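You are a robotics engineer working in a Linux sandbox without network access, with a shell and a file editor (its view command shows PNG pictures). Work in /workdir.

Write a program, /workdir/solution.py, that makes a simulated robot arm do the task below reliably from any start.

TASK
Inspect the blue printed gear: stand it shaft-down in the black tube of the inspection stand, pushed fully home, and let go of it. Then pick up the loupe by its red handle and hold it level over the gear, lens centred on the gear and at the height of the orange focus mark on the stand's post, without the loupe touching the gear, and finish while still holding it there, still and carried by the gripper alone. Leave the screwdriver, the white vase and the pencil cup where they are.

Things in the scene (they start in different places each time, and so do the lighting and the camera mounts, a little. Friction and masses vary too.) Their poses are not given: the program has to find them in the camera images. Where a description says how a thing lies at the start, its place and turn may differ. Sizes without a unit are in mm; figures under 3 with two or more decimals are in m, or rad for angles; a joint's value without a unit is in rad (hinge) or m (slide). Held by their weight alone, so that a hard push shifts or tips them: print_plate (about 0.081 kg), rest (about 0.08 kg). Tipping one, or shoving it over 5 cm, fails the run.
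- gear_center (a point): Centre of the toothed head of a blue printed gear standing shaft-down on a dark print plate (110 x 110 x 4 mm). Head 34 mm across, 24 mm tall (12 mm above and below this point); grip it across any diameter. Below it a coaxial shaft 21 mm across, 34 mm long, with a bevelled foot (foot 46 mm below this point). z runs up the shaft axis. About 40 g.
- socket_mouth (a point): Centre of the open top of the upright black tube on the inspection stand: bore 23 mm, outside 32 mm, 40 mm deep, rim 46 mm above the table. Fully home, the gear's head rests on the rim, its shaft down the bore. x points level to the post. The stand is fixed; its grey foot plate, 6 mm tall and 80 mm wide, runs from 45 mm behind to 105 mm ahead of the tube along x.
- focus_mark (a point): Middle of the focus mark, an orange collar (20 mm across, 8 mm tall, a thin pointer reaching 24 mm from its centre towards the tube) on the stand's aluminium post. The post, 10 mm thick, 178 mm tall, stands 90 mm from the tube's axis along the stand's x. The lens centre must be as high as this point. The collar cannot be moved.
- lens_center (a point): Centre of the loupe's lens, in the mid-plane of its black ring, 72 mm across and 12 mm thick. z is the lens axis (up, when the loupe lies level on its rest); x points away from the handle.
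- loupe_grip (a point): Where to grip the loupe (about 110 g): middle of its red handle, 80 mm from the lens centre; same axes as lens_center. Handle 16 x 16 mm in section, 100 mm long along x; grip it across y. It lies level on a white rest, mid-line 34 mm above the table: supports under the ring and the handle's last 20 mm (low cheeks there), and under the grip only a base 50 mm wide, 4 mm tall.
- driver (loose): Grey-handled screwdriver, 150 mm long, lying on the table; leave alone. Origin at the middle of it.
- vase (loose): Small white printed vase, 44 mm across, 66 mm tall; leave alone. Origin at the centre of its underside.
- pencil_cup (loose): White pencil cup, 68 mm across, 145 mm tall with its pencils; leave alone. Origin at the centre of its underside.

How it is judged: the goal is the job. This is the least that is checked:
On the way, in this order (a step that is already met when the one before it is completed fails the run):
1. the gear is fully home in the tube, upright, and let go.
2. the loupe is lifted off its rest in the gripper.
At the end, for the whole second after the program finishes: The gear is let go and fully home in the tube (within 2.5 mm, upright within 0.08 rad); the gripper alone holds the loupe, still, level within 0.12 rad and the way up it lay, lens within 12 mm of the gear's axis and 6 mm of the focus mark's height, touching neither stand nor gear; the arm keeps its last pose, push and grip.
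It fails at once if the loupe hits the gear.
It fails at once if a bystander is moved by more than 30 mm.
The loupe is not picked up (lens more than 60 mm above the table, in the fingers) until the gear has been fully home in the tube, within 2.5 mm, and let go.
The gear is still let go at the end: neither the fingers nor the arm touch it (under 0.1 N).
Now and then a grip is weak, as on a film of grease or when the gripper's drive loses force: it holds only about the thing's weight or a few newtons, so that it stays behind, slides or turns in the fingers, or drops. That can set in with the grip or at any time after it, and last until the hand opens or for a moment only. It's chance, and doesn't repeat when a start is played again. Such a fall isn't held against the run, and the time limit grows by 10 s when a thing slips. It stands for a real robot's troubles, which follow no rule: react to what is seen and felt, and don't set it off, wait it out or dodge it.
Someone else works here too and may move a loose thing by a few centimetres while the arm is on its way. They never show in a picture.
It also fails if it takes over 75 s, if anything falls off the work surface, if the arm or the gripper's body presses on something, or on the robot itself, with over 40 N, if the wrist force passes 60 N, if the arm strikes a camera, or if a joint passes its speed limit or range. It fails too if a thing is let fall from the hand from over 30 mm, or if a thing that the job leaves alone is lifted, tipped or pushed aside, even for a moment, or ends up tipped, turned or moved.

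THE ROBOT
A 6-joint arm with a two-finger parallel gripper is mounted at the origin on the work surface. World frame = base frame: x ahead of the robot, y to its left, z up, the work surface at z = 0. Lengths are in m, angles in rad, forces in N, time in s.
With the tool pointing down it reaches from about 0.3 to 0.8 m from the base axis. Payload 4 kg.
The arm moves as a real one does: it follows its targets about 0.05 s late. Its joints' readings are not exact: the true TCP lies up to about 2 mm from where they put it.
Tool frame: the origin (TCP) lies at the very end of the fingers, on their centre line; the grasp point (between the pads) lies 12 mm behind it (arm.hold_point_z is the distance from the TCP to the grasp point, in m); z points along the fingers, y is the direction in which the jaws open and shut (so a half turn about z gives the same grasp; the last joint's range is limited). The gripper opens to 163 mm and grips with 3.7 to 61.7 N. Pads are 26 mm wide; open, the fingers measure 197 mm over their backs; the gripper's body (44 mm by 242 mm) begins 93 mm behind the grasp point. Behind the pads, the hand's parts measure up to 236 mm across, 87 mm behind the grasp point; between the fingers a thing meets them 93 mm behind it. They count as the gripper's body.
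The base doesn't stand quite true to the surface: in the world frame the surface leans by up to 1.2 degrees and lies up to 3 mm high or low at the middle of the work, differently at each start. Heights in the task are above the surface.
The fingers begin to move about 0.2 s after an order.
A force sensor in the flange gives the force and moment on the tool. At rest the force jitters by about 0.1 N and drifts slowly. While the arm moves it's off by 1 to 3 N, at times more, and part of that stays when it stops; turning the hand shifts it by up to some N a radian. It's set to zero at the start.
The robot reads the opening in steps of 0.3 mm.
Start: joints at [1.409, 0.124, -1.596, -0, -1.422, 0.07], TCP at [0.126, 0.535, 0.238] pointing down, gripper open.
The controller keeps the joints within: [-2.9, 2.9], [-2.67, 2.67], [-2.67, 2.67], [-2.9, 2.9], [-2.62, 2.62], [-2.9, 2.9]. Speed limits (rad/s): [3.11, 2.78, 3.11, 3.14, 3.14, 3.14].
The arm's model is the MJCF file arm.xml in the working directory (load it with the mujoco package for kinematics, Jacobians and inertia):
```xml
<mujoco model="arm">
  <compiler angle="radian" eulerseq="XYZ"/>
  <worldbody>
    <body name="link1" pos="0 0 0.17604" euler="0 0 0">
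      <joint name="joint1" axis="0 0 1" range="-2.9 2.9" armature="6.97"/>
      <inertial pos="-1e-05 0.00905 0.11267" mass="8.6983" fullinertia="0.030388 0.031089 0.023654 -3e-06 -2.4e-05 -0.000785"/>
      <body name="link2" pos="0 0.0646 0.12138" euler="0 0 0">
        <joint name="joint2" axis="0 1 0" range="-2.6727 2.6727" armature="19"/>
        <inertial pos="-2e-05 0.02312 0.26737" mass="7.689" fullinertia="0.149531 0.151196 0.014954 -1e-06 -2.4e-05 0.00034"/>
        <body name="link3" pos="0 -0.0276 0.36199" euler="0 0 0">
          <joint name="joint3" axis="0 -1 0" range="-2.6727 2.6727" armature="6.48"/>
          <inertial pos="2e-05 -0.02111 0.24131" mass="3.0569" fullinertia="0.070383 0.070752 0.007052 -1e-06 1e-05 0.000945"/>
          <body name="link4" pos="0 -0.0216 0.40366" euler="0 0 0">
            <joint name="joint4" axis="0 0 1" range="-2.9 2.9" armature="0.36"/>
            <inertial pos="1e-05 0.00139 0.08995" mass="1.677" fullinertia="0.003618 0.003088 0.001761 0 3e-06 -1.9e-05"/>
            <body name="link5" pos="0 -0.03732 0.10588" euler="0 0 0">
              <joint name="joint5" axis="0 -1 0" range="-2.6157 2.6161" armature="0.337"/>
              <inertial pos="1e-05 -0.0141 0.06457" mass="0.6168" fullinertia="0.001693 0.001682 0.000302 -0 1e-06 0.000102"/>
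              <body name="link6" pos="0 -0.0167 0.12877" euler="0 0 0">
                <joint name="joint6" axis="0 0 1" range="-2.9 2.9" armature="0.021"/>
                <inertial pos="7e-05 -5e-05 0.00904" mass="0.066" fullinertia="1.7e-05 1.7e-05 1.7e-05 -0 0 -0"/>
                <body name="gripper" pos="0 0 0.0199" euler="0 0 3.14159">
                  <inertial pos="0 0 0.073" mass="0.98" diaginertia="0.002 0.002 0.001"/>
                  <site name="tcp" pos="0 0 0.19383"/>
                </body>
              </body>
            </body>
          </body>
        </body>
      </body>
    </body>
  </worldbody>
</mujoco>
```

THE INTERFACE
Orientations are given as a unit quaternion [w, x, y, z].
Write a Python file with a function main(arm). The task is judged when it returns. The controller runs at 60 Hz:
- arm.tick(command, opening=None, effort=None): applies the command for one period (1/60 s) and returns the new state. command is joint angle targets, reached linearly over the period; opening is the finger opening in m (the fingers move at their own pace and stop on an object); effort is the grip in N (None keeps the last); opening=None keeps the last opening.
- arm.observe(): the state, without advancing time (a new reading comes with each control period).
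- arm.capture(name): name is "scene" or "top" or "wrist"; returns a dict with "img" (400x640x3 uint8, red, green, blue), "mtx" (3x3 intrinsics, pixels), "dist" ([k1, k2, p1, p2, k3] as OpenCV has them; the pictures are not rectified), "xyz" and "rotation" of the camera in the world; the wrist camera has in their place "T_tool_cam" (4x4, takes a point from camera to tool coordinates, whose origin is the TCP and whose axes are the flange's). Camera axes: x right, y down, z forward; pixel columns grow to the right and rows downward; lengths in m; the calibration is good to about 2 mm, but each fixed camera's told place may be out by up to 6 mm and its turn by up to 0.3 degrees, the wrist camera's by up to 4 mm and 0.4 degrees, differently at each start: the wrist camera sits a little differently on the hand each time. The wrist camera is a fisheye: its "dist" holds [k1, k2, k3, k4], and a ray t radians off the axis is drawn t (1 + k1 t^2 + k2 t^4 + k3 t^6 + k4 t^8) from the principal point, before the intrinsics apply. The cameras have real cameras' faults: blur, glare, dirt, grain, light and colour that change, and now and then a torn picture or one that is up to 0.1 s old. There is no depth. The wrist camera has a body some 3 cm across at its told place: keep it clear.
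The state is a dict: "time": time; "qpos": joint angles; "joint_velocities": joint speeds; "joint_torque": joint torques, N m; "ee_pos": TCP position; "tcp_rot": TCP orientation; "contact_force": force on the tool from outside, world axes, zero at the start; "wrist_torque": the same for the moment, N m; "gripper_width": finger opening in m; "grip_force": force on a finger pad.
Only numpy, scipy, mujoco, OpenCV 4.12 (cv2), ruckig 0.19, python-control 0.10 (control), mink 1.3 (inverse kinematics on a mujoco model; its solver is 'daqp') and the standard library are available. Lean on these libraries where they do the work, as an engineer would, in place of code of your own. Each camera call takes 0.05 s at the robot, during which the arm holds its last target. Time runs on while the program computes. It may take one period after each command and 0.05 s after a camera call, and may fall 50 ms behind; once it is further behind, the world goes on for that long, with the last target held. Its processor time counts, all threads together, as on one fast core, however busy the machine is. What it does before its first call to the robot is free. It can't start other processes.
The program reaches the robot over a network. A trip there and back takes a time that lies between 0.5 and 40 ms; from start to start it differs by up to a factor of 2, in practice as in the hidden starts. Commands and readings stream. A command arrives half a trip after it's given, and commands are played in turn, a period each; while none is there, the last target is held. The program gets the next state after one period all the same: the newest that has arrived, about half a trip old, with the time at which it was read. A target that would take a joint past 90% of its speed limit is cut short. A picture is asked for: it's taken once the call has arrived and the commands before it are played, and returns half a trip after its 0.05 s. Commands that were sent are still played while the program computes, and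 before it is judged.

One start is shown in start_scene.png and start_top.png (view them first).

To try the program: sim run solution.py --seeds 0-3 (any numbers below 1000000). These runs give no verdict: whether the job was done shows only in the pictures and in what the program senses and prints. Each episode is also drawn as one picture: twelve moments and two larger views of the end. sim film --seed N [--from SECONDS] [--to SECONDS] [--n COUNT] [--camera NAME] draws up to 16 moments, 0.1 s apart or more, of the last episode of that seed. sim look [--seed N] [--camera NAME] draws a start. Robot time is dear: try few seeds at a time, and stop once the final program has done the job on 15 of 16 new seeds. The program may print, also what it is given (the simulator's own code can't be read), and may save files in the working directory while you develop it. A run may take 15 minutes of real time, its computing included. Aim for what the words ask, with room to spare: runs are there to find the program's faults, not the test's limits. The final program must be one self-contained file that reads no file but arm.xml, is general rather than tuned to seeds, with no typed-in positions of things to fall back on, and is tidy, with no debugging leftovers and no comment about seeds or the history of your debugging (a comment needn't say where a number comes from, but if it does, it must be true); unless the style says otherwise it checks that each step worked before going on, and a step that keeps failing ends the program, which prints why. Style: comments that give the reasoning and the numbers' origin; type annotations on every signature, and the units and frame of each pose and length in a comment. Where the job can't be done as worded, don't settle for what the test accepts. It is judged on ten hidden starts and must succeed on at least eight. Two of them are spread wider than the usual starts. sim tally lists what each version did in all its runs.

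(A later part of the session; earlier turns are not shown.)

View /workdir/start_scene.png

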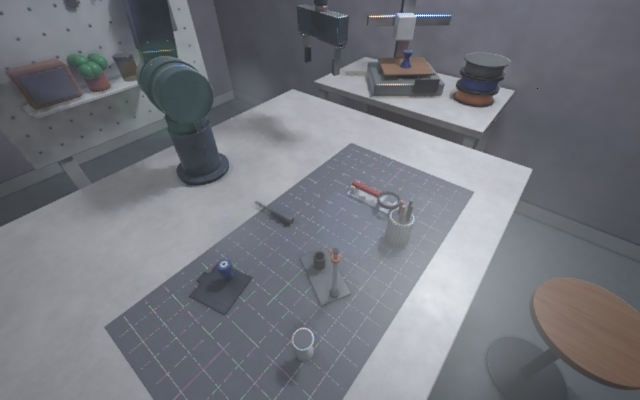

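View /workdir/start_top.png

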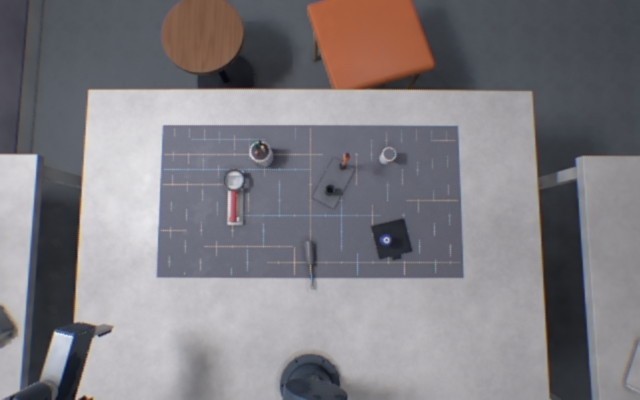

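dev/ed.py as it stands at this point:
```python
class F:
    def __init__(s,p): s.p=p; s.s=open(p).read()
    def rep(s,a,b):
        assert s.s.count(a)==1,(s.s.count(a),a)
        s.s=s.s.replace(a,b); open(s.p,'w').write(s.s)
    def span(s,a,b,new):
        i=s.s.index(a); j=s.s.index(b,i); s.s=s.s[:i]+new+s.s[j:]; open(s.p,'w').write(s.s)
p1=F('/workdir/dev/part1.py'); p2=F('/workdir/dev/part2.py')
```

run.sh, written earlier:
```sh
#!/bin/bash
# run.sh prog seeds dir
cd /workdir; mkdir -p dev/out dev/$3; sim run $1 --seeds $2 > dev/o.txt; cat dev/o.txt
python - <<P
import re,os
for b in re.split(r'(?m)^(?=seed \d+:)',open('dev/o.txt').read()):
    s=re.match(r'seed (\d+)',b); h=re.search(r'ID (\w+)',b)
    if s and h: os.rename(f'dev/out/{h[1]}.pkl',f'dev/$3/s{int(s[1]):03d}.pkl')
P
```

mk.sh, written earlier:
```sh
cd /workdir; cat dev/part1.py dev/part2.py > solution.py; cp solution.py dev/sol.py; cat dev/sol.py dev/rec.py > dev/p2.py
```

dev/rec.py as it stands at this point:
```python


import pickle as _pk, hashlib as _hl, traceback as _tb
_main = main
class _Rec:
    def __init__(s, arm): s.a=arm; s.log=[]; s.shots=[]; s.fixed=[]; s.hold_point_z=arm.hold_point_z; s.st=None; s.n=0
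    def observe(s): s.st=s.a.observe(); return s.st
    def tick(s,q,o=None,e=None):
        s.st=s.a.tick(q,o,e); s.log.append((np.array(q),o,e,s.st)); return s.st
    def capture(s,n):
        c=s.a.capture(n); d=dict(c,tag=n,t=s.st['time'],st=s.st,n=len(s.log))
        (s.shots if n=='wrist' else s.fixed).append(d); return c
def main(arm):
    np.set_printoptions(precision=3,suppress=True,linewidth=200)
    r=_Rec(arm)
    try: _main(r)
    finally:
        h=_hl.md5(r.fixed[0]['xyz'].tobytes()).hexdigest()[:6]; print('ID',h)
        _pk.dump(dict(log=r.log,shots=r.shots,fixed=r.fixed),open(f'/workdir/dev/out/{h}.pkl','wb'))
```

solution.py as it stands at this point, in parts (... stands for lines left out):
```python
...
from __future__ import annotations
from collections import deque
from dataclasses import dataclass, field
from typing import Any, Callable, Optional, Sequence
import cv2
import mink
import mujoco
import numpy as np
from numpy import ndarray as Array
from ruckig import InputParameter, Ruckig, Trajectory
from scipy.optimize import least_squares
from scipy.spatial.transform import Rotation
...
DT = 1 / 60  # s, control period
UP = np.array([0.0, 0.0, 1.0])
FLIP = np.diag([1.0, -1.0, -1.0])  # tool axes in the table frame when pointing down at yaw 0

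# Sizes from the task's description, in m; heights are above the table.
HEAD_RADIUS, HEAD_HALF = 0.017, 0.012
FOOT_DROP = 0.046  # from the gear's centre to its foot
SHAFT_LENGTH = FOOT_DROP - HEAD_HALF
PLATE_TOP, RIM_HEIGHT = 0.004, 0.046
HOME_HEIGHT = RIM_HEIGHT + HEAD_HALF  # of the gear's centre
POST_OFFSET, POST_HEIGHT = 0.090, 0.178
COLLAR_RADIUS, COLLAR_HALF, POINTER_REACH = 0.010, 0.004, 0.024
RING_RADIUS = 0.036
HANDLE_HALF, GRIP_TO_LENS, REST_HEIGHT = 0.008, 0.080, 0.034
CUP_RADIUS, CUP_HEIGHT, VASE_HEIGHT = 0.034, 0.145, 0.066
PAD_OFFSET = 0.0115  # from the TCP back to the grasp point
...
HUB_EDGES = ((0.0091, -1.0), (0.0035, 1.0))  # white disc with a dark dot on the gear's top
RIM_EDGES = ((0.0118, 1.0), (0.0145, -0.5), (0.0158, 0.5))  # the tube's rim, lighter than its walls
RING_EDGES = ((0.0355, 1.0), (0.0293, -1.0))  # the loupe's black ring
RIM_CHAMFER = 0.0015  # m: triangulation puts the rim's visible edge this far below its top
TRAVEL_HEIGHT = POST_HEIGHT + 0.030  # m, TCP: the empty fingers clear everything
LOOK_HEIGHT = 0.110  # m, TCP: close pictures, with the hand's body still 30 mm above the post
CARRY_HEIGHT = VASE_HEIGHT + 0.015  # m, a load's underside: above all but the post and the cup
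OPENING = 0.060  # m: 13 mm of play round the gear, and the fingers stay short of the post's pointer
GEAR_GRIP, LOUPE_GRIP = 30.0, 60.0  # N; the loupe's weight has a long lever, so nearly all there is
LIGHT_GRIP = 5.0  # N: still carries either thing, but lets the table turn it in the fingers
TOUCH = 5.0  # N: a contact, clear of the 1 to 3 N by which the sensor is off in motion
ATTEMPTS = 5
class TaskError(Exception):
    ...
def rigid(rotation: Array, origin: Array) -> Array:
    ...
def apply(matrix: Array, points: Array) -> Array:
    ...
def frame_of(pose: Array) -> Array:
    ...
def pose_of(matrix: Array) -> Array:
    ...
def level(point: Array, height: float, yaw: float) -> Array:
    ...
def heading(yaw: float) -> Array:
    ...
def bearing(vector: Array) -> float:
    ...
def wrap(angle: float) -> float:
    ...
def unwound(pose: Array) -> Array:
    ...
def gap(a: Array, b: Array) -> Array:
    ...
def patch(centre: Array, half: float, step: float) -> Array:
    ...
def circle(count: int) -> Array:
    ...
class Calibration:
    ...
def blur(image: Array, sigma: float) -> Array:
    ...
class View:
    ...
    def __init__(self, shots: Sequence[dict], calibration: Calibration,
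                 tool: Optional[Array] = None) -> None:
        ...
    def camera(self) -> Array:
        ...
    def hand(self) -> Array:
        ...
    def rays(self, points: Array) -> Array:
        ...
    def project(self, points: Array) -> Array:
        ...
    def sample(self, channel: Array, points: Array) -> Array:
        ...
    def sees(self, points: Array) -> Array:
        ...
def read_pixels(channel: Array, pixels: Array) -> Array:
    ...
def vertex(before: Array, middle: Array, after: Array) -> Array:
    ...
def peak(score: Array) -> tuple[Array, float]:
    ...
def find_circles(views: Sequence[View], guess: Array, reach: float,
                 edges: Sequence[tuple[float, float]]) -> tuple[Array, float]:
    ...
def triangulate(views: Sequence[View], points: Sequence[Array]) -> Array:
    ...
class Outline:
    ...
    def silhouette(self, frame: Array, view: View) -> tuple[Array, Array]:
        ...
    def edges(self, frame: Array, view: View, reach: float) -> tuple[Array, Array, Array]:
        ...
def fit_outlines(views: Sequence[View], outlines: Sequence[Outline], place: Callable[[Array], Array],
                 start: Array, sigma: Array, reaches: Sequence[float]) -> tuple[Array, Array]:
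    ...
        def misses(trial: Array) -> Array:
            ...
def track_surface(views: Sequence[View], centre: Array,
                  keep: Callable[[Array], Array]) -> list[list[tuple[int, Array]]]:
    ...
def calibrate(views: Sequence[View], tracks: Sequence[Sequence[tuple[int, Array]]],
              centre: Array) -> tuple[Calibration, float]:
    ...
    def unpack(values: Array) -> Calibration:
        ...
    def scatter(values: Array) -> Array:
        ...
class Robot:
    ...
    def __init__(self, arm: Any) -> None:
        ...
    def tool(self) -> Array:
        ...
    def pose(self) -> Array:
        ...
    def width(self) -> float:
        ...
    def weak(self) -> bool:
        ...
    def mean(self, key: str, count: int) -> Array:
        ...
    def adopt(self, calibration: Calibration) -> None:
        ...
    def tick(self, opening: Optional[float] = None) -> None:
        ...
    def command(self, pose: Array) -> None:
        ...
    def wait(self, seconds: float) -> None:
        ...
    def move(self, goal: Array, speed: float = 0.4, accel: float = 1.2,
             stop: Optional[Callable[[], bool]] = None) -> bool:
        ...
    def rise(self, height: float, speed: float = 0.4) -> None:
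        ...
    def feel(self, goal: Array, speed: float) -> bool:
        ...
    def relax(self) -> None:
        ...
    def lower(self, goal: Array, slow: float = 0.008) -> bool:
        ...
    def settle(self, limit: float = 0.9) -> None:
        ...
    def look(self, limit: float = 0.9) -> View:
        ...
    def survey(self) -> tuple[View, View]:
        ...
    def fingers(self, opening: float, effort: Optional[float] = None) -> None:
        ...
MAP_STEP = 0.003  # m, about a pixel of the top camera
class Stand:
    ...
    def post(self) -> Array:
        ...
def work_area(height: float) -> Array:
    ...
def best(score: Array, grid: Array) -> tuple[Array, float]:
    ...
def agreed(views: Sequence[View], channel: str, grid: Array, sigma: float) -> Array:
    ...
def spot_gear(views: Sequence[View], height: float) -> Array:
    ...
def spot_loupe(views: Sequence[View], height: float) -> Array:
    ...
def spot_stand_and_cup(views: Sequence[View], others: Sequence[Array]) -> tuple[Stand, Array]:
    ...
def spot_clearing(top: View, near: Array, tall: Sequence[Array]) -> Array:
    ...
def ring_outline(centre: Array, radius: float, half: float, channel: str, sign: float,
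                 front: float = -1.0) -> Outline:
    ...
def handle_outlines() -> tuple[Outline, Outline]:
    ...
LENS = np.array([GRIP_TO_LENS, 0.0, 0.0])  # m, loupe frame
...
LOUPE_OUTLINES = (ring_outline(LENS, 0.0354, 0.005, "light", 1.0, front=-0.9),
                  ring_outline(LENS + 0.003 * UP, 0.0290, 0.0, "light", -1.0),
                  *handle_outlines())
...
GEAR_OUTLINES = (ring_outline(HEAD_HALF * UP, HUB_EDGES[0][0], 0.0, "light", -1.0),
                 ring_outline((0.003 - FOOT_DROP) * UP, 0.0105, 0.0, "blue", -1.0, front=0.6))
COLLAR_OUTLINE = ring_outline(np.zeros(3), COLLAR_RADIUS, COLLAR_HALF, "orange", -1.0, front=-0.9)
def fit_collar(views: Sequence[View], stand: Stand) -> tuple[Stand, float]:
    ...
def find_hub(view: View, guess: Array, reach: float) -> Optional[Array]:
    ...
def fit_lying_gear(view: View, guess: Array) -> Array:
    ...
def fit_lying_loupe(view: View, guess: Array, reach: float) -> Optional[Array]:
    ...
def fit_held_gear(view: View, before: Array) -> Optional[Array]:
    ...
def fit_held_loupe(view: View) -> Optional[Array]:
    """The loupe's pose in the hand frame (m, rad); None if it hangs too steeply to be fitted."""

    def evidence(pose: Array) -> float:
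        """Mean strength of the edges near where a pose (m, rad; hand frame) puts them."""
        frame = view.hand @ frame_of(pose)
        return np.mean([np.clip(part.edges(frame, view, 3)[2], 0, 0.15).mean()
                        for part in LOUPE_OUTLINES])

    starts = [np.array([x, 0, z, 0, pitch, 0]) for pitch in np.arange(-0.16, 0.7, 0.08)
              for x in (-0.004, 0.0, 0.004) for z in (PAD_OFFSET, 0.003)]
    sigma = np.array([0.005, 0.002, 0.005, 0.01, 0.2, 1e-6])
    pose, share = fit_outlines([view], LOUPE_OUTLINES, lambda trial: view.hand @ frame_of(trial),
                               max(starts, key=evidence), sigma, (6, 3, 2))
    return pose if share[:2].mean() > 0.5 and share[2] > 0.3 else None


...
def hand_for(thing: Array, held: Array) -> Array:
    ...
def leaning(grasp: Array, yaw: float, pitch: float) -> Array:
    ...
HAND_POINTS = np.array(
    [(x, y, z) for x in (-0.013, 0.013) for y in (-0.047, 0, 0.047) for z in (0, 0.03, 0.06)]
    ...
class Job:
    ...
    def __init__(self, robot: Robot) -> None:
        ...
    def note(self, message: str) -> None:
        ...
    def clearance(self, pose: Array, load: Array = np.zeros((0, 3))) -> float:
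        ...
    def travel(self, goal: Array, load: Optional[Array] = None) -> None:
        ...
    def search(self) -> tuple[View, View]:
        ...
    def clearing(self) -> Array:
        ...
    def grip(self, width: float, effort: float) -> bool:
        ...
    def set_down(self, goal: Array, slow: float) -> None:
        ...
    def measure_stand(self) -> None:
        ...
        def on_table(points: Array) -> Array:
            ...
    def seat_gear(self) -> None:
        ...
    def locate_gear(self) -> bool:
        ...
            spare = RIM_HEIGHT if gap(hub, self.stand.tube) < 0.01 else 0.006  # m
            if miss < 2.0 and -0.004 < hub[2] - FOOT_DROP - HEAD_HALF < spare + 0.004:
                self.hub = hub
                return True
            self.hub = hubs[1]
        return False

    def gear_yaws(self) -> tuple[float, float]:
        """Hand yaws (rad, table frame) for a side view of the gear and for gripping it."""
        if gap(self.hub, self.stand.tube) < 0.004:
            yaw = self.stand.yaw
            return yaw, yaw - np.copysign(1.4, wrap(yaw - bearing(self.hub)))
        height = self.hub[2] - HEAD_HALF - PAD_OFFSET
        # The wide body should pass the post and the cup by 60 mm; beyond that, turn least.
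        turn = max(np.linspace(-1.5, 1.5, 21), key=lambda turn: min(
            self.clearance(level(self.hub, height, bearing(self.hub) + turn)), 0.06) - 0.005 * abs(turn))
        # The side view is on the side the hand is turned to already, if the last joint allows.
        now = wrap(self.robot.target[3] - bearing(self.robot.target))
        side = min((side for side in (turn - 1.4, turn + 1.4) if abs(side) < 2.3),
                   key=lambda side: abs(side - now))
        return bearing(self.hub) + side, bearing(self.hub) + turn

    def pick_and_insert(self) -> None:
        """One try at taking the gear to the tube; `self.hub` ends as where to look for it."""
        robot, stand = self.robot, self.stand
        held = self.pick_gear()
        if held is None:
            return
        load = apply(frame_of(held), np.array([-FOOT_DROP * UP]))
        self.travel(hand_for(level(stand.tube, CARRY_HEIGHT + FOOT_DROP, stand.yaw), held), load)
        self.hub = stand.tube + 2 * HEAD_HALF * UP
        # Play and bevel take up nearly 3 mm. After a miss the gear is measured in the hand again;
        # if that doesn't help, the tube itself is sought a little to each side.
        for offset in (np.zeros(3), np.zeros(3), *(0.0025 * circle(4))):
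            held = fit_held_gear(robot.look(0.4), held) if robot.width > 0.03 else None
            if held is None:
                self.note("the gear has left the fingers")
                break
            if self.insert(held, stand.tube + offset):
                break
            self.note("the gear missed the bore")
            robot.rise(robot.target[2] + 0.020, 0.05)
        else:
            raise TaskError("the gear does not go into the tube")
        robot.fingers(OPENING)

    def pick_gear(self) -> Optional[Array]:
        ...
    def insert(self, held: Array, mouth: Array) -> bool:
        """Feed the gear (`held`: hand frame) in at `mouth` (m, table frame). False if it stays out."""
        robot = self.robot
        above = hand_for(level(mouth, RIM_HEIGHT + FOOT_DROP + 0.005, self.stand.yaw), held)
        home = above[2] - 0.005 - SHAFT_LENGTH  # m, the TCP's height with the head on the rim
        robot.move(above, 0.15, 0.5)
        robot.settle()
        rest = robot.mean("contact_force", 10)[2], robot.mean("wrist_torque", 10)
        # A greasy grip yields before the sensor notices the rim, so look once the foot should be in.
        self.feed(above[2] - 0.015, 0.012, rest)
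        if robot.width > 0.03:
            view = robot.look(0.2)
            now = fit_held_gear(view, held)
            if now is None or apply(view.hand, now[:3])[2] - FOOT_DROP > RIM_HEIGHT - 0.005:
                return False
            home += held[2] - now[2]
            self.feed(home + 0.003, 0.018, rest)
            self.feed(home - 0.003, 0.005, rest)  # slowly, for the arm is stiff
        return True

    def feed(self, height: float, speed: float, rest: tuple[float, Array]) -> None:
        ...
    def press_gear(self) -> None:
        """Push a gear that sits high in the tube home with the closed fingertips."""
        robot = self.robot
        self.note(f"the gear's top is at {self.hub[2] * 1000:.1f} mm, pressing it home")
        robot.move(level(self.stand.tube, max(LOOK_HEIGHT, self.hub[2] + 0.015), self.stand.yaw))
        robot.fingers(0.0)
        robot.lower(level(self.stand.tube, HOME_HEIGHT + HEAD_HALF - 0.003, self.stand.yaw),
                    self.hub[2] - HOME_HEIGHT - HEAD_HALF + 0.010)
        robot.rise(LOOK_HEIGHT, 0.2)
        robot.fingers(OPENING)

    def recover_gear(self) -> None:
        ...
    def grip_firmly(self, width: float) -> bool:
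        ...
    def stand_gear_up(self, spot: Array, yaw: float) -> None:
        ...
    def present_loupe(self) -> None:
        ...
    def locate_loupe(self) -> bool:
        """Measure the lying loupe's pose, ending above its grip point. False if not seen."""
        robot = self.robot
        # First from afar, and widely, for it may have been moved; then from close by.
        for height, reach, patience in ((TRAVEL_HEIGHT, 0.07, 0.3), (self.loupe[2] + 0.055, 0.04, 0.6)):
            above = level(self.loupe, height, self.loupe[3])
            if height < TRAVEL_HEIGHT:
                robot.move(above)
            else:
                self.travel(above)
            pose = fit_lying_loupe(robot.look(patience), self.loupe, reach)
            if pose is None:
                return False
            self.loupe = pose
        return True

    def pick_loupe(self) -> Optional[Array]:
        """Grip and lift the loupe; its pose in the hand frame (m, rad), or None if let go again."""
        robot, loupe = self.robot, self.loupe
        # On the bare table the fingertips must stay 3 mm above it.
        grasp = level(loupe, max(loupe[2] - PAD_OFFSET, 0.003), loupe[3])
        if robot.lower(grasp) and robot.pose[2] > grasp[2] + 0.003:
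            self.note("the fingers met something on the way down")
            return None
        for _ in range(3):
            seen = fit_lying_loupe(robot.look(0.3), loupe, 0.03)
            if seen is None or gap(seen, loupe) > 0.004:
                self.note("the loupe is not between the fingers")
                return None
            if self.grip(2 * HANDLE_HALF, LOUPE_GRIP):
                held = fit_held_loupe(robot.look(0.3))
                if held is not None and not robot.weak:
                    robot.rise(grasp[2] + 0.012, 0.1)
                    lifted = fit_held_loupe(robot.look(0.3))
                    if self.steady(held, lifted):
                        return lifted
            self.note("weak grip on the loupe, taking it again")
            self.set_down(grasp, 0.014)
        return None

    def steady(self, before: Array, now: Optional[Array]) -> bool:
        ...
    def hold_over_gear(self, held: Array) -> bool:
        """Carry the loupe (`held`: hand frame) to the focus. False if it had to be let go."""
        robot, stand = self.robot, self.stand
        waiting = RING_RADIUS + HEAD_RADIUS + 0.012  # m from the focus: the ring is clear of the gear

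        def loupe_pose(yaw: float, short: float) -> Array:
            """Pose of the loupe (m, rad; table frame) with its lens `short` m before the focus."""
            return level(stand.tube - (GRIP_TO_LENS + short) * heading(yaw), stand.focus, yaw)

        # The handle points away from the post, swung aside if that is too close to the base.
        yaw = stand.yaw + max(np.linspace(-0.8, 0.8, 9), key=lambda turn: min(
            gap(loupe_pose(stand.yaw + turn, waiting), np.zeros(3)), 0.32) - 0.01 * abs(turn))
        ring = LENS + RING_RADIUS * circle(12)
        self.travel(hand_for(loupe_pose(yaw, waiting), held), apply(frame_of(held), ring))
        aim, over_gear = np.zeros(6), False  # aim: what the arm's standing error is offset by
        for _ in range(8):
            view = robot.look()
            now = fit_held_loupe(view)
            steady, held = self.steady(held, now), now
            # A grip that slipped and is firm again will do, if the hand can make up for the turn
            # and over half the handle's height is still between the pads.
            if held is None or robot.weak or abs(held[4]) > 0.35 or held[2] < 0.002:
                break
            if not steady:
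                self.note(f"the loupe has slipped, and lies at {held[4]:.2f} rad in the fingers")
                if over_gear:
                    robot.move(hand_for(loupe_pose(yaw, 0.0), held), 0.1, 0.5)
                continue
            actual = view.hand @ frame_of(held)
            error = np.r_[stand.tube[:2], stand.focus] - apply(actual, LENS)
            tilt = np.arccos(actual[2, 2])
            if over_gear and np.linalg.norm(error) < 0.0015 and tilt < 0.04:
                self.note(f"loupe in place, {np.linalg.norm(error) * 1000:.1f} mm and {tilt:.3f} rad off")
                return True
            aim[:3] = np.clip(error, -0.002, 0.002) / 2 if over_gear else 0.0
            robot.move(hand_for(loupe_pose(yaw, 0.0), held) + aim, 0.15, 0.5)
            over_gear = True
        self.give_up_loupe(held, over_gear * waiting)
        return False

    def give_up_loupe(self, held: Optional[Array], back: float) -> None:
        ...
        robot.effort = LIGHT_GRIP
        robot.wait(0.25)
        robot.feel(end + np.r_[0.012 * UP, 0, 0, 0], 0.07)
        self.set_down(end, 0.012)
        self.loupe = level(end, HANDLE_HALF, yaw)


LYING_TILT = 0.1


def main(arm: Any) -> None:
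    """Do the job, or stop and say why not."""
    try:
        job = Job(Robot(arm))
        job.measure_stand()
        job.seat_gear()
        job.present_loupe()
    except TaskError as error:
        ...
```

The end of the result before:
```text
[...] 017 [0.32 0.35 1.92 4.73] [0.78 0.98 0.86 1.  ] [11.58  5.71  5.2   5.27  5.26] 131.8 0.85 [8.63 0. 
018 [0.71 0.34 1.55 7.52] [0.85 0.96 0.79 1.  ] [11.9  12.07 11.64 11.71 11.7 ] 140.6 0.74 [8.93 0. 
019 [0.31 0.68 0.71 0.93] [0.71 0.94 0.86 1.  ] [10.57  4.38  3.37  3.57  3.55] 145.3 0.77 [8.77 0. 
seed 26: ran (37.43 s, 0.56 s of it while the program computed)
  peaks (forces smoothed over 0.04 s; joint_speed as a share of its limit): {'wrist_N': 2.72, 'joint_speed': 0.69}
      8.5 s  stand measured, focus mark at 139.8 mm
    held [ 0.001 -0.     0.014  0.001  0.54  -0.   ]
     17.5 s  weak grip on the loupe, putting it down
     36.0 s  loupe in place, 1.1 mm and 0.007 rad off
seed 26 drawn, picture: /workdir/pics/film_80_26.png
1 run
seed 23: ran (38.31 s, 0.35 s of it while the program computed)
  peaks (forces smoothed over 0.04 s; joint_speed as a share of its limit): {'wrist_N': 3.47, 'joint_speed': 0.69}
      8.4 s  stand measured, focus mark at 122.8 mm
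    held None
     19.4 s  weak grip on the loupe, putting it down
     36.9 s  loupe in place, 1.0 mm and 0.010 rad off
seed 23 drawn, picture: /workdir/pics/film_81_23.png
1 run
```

```bash
cd /workdir; sim film --seed 23 --from 21.5 --to 27.5 --n 12; cd dev; python - <<'E'
from ed import *
p2.rep('''

LYING_TILT = 0.1

''','\n')
p1.rep('''PLATE_TOP, RIM''','''LYING_TILT = 0.1  # rad: midway between a fallen gear lying level and leaning on its foot (0.19)
PLATE_TOP, RIM''')
p2.span("    def gear_yaws","        # The side view is on",'''    def roomy_yaw(self, point: Array, height: float, yaw: float, span: float) -> float:
        """Hand yaw within `span` of `yaw` (rad) for a TCP over `point` at `height` (m); table frame.

        The wide body should pass the post and the cup by 60 mm; beyond that, it turns least.
        """
        return yaw + max(np.linspace(-span, span, 21), key=lambda turn: min(
            self.clearance(level(point, height, yaw + turn)), 0.06) - 0.005 * abs(turn))

    def tube_yaw(self) -> float:
        """Hand yaw (rad, table frame) for work at the tube."""
        return self.roomy_yaw(self.stand.tube, RIM_HEIGHT, self.stand.yaw, 0.6)

    def gear_yaws(self) -> tuple[float, float]:
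        """Hand yaws (rad, table frame) for the two views of the gear; the second is for gripping."""
        if gap(self.hub, self.stand.tube) < 0.004:
            yaw = self.tube_yaw()
            return yaw, yaw - np.copysign(1.4, wrap(yaw - bearing(self.hub)))
        height = self.hub[2] - HEAD_HALF - PAD_OFFSET
        turn = self.roomy_yaw(self.hub, height, bearing(self.hub), 1.5) - bearing(self.hub)
''')
p2.rep("CARRY_HEIGHT + FOOT_DROP, stand.yaw), held), load)","CARRY_HEIGHT + FOOT_DROP, self.tube_yaw()), held), load)")
p2.rep("RIM_HEIGHT + FOOT_DROP + 0.005, self.stand.yaw), held)","RIM_HEIGHT + FOOT_DROP + 0.005, self.tube_yaw()), held)")
p2.rep("self.hub[2] + 0.015), self.stand.yaw))","self.hub[2] + 0.015), self.tube_yaw()))")
p2.rep("HEAD_HALF - 0.003, self.stand.yaw),","HEAD_HALF - 0.003, robot.target[3]),")
p2.rep('''        for _ in range(8):
            view = robot.look()''','''        # Joint friction makes the last millimetre slow, so the tolerance (m) eases round by round;
        # even the last is half of what the job allows in height.
        for tolerance in np.linspace(0.0015, 0.003, 8):
            view = robot.look()''')
p2.rep("np.linalg.norm(error) < 0.0015 and","np.linalg.norm(error) < tolerance and")
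s=open('rec.py').read().replace("    try: _main(r)\n","    try:\n        _main(r); r.capture('top'); r.capture('scene')\n"); open('rec.py','w').write(s)
E
sh mk.sh; python - <<'E'
from sol import *
import pickle,glob
for fn in sorted(glob.glob('fix/*.pkl')):
    d=pickle.load(open(fn,'rb')); c=Calibration(); f=[View(d[n],c) for n in('top','scene')]
    j=Job.__new__(Job); j.hub=spot_gear(f,.05)+.012*UP; l=spot_loupe(f,.042); j.stand,j.cup=spot_stand_and_cup(f,[j.hub,l])
    gy=j.roomy_yaw(j.hub,.0385,bearing(j.hub),1.5); g=work_area(.05)
    print(fn[-7:-4],'gear %.0f tube %.0f (turn %.2f) loupe %.0f'%(1000*j.clearance(level(j.hub,.0385,gy)),1000*j.clearance(level(j.stand.tube,.046,j.tube_yaw())),j.tube_yaw()-j.stand.yaw,1000*j.clearance(level(l,.0225,l[3]))), round(float(agreed(f,'blue',g,3).max()),2), round(float(blur(agreed(f,'red',g,1),7).max()),2))
E
```

View /workdir/pics/part_3_23.png

```text
picture: /workdir/pics/part_3_23.png
000 gear 84 tube 27 (turn 0.00) loupe 164 0.13 0.18
001 gear 47 tube 27 (turn 0.00) loupe 165 0.26 0.09
002 gear 125 tube 27 (turn 0.00) loupe 124 0.28 0.16
003 gear 68 tube 27 (turn 0.00) loupe 298 0.26 0.2
004 gear 234 tube 27 (turn 0.00) loupe 178 0.22 0.18
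005 gear 131 tube 27 (turn 0.00) loupe 119 0.26 0.14
006 gear 53 tube 27 (turn 0.00) loupe 195 0.27 0.19
007 gear 139 tube 27 (turn 0.00) loupe 209 0.27 0.25
008 gear 38 tube 27 (turn 0.00) loupe 208 0.24 0.19
009 gear 66 tube 27 (turn 0.00) loupe 293 0.27 0.21
010 gear 61 tube 27 (turn 0.00) loupe 224 0.25 0.16
011 gear 66 tube 27 (turn 0.00) loupe 42 0.29 0.1
012 gear 157 tube 27 (turn 0.00) loupe 169 0.29 0.12
013 gear 75 tube 27 (turn 0.00) loupe 154 0.22 0.16
014 gear 206 tube 27 (turn 0.00) loupe 290 0.32 0.19
015 gear 98 tube 27 (turn 0.00) loupe 49 0.22 0.16
016 gear 74 tube 27 (turn 0.00) loupe 91 0.22 0.17
017 gear 179 tube 27 (turn 0.00) loupe 85 0.24 0.08
018 gear 182 tube 27 (turn 0.12) loupe 356 0.25 0.12
019 gear 164 tube 27 (turn 0.00) loupe 220 0.22 0.17
020 gear 61 tube 27 (turn 0.00) loupe 251 0.24 0.15
021 gear 103 tube 27 (turn 0.00) loupe 81 0.17 0.15
022 gear 69 tube 27 (turn 0.00) loupe 158 0.28 0.21
023 gear 177 tube 27 (turn 0.00) loupe 179 0.41 0.19
```

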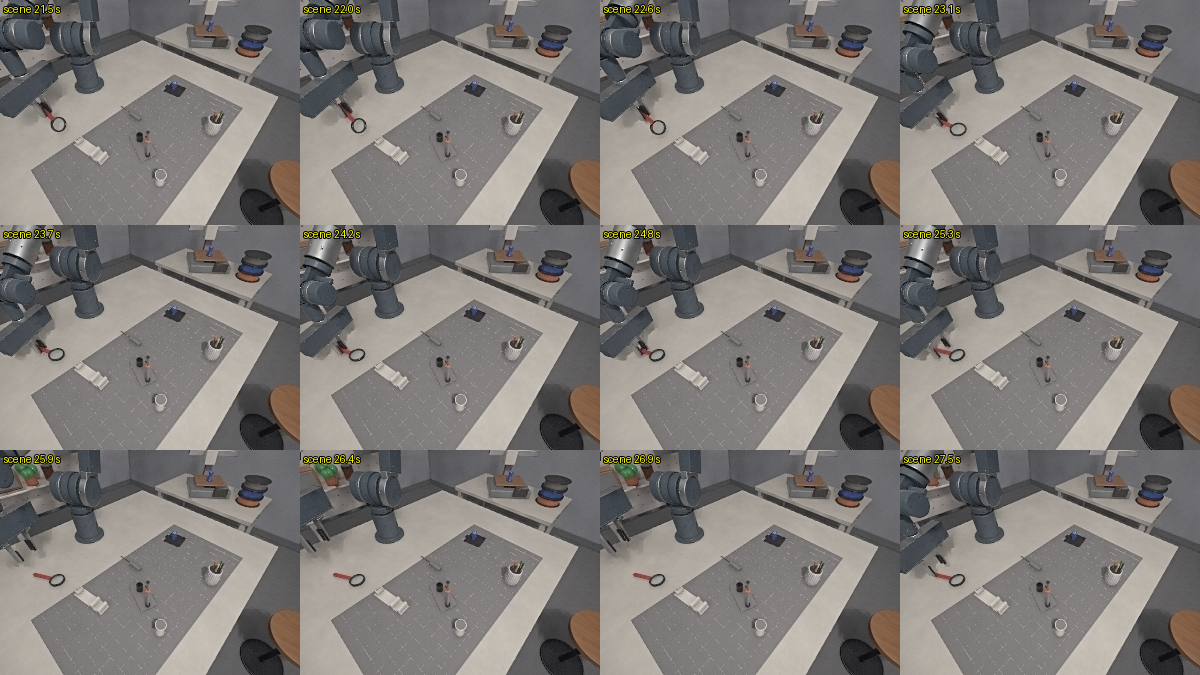

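```bash
cd /workdir/dev; python - <<'E'
from ed import *
p2.span("        # On the bare table the fingertips","        if robot.lower(grasp) and",'''        # The handle fixes the yaw, so the body can only lean out of the way of the post or the cup.
        # On the bare table the fingertips must stay a few millimetres above it.
        point = np.r_[loupe[:2], max(loupe[2], PAD_OFFSET + 0.003)]
        grasp = max((leaning(point, loupe[3], pitch) for pitch in (0, -0.15, 0.15, -0.3, 0.3)),
                    key=lambda pose: min(self.clearance(pose), 0.012) - 0.001 * abs(pose[4]))
        robot.move(np.r_[grasp[:2], robot.target[2], grasp[3:]])
''')
p2.rep("np.arange(-0.16, 0.7, 0.08)","np.arange(-0.32, 0.7, 0.08)")
p2.rep("abs(held[4]) > 0.35","abs(held[4]) > 0.4")
p2.span("        # First from afar, and widely, for it may","            pose = fit_lying_loupe(robot.look(patience)",'''        self.travel(level(self.loupe, TRAVEL_HEIGHT, self.loupe[3]))
        # First from afar, and widely (m), for it may have been moved; then from close by.
        for height, reach, patience in ((TRAVEL_HEIGHT, 0.07, 0.3), (LOOK_HEIGHT, 0.04, 0.6)):
            robot.move(level(self.loupe, height, self.loupe[3]))
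''')
E
sh mk.sh; cd ..; for o in "0.3 26" "-0.3 27"; do set -- $o; sed "s/for pitch in (0, -0.15, 0.15, -0.3, 0.3)/for pitch in ($1,)/" dev/p2.py > dev/p4.py; dev/run.sh dev/p4.py $2 i | grep -v -E "printed|ID|drawn"; done; awk 'length>105' solution.py; wc -l solution.py; python -m pyflakes solution.py; sed -n '/^class Robot/,$p' solution.py | head -130
```

```text
seed 26: ran (43.32 s, 0.71 s of it while the program computed)
  peaks (forces smoothed over 0.04 s; joint_speed as a share of its limit): {'wrist_N': 7.04, 'joint_speed': 0.69}
      8.6 s  stand measured, focus mark at 139.6 mm
     28.0 s  gear home, its top at 69.6 mm
     41.7 s  loupe in place, 0.3 mm and 0.001 rad off
1 run
seed 27: ran (45.6 s, 0.47 s of it while the program computed)
  peaks (forces smoothed over 0.04 s; joint_speed as a share of its limit): {'wrist_N': 7.84, 'joint_speed': 0.69}
      8.5 s  stand measured, focus mark at 114.5 mm
     28.5 s  gear home, its top at 69.5 mm
     35.8 s  weak grip on the loupe, taking it again
     44.0 s  loupe in place, 1.5 mm and 0.000 rad off
1 run
        self.loupe = spot_loupe(self.first_views, REST_HEIGHT + HANDLE_HALF) - np.r_[HANDLE_HALF * UP, 0, 0, 0]
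        things = ((self.stand.post, POINTER_REACH, POST_HEIGHT), (self.cup, CUP_RADIUS + 0.02, CUP_HEIGHT))
            found, collar = fit_collar(views[1::2], Stand(tube + RIM_CHAMFER * UP, stand.yaw, stand.focus))
        grasps = [leaning(centre, gear[3] + flip, pitch) for flip in (0, np.pi) for pitch in (0, -0.4, 0.4)]
        """Turn upright a gear lying with its head at `spot` (m), its shaft at `yaw` (rad); table frame."""
                self.note(f"loupe in place, {np.linalg.norm(error) * 1000:.1f} mm and {tilt:.3f} rad off")
1311 solution.py
class Robot:
    """Straight-line motion, grip and sensing, in hand poses (table frame)."""

    def __init__(self, arm: Any) -> None:
        self.arm, self.calibration = arm, Calibration()
        model = mujoco.MjModel.from_xml_path("arm.xml")
        self.kinematics = mink.Configuration(model)
        self.joint_limits = model.jnt_range[:, 1] - 0.02  # rad; the ranges are symmetric
        self.task = mink.FrameTask("tcp", "site", position_cost=1.0, orientation_cost=0.3)
        self.state = arm.observe()
        self.recent = deque([self.state], maxlen=30)  # the last half second of states
        self.kinematics.update(self.state["qpos"])
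        self.target = self.pose  # the hand pose last commanded (m, rad; table frame)
        self.effort = GEAR_GRIP  # N, the grip last ordered

    @property
    def tool(self) -> Array:
        """4x4, tool -> world (m), as the joints report it."""
        turn = Rotation.from_quat(self.state["tcp_rot"], scalar_first=True).as_matrix()
        return rigid(turn, self.state["ee_pos"])

    @property
    def pose(self) -> Array:
        """The measured hand pose (m, rad; table frame)."""
        return pose_of(np.linalg.inv(self.calibration.table) @ self.tool @ rigid(FLIP, np.zeros(3)))

    @property
    def width(self) -> float:
        """Finger opening, m."""
        return self.state["gripper_width"]

    @property
    def weak(self) -> bool:
        """Whether the pads press less than ordered (a sound grip reads within 1 percent)."""
        return self.state["grip_force"] < 0.9 * self.effort

    def mean(self, key: str, count: int) -> Array:
        """Mean of a reading over the last `count` periods."""
        return np.mean([state[key] for state in list(self.recent)[-count:]], axis=0)

    def adopt(self, calibration: Calibration) -> None:
        """Switch to a new calibration (all views follow) without moving the arm."""
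        world = self.calibration.table @ frame_of(self.target)
        self.calibration.table, self.calibration.mount = calibration.table, calibration.mount
        self.target = pose_of(np.linalg.inv(calibration.table) @ world)

    def tick(self, opening: Optional[float] = None) -> None:
        """Send the joint targets, the grip and perhaps a new opening (m), for one period."""
        self.state = self.arm.tick(self.kinematics.q, opening, self.effort)
        self.recent.append(self.state)

    def command(self, pose: Array) -> None:
        """Command a hand pose (m, rad; table frame) close to the last, for one period."""
        goal = self.calibration.table @ frame_of(pose) @ rigid(FLIP, np.zeros(3))
        self.task.set_target(mink.SE3.from_matrix(goal))
        for _ in range(2):  # two Newton steps leave microns for a step this small
            step = mink.solve_ik(self.kinematics, [self.task], 1.0, "daqp", 1e-6, limits=[])
            self.kinematics.integrate_inplace(step, 1.0)
        if np.any(np.abs(self.kinematics.q) > self.joint_limits):
            raise TaskError("a pose that is needed lies outside the joints' range")
        self.target = pose.copy()
        self.tick()

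    def wait(self, seconds: float) -> None:
        """Hold the pose."""
        for _ in range(round(seconds / DT)):
            self.tick()

    def move(self, goal: Array, speed: float = 0.4, accel: float = 1.2,
             stop: Optional[Callable[[], bool]] = None) -> bool:
        """Go straight to a hand pose (table frame; m/s, m/s^2). False if `stop` ended it early."""
        start, goal = unwound(self.target), unwound(goal)
        length = max(np.linalg.norm(goal[:3] - start[:3]), 1e-6)
        angle = max(np.linalg.norm(goal[3:] - start[3:]), 1e-6)
        # Travelling or leaning swings the base, which adds to the last joint's speed. These rates
        # (rad/s) keep every joint under the 90 percent at which the controller cuts a target short.
        spin = 1.1 if abs(goal[4] - start[4]) > 0.2 else 1.3 if gap(start, goal) > 0.03 else 2.2
        request = InputParameter(1)
        request.current_position, request.target_position = [0.0], [1.0]
        request.max_velocity = [min(speed / length, spin / angle)]
        request.max_acceleration = [min(accel / length, 5 * accel / angle)]
        request.max_jerk = [10 * request.max_acceleration[0]]
        profile = Trajectory(1)
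        Ruckig(1).calculate(request, profile)
        for time in np.arange(DT, profile.duration + DT, DT):
            self.command(start + (goal - start) * profile.at_time(min(time, profile.duration))[0][0])
            if stop is not None and stop():
                return False
        return True

    def rise(self, height: float, speed: float = 0.4) -> None:
        """Go straight up to a TCP height (m, table frame; speed in m/s), unless already above it."""
        if height > self.target[2] + 0.001:
            self.move(np.r_[self.target[:2], height, self.target[3:]], speed)

    def feel(self, goal: Array, speed: float) -> bool:
        """Move slowly (m/s) to a hand pose (table frame). True if a push from below stopped it."""
        rest = self.mean("contact_force", 10)[2]
        if self.move(goal, speed, 0.3, lambda: self.mean("contact_force", 3)[2] - rest > TOUCH):
            return False
        self.relax()
        return True

    def relax(self) -> None:
        """Take back the depth by which the target ran ahead of a contact (about 20 N a mm)."""
        self.command(np.r_[self.target[:2], max(self.target[2], self.pose[2]), self.target[3:]])

    def lower(self, goal: Array, slow: float = 0.008) -> bool:
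        """Descend to a hand pose (table frame), the last `slow` m by feel. True on contact.

        A quick descent overshoots by about 3 mm, which the slow stretch also takes care of.
        """
        if self.target[2] > goal[2] + slow:
            self.move(goal + np.r_[slow * UP, 0, 0, 0], 0.2, 0.8)
        self.wait(0.2)
        return self.feel(goal, 0.015)

    def settle(self, limit: float = 0.9) -> None:
        """Wait, at most `limit` s, for the creep after a move to end.

        The arm must have been still for longer than a stale picture can be old (0.1 s).
        """
        self.wait(0.2)
        for _ in range(round((limit - 0.2) / DT)):
            if np.linalg.norm(self.state["ee_pos"] - self.recent[-9]["ee_pos"]) < 0.00025:
                return
            self.tick()

    def look(self, limit: float = 0.9) -> View:
        """A wrist view from the arm at rest (settling for at most `limit` s)."""
```

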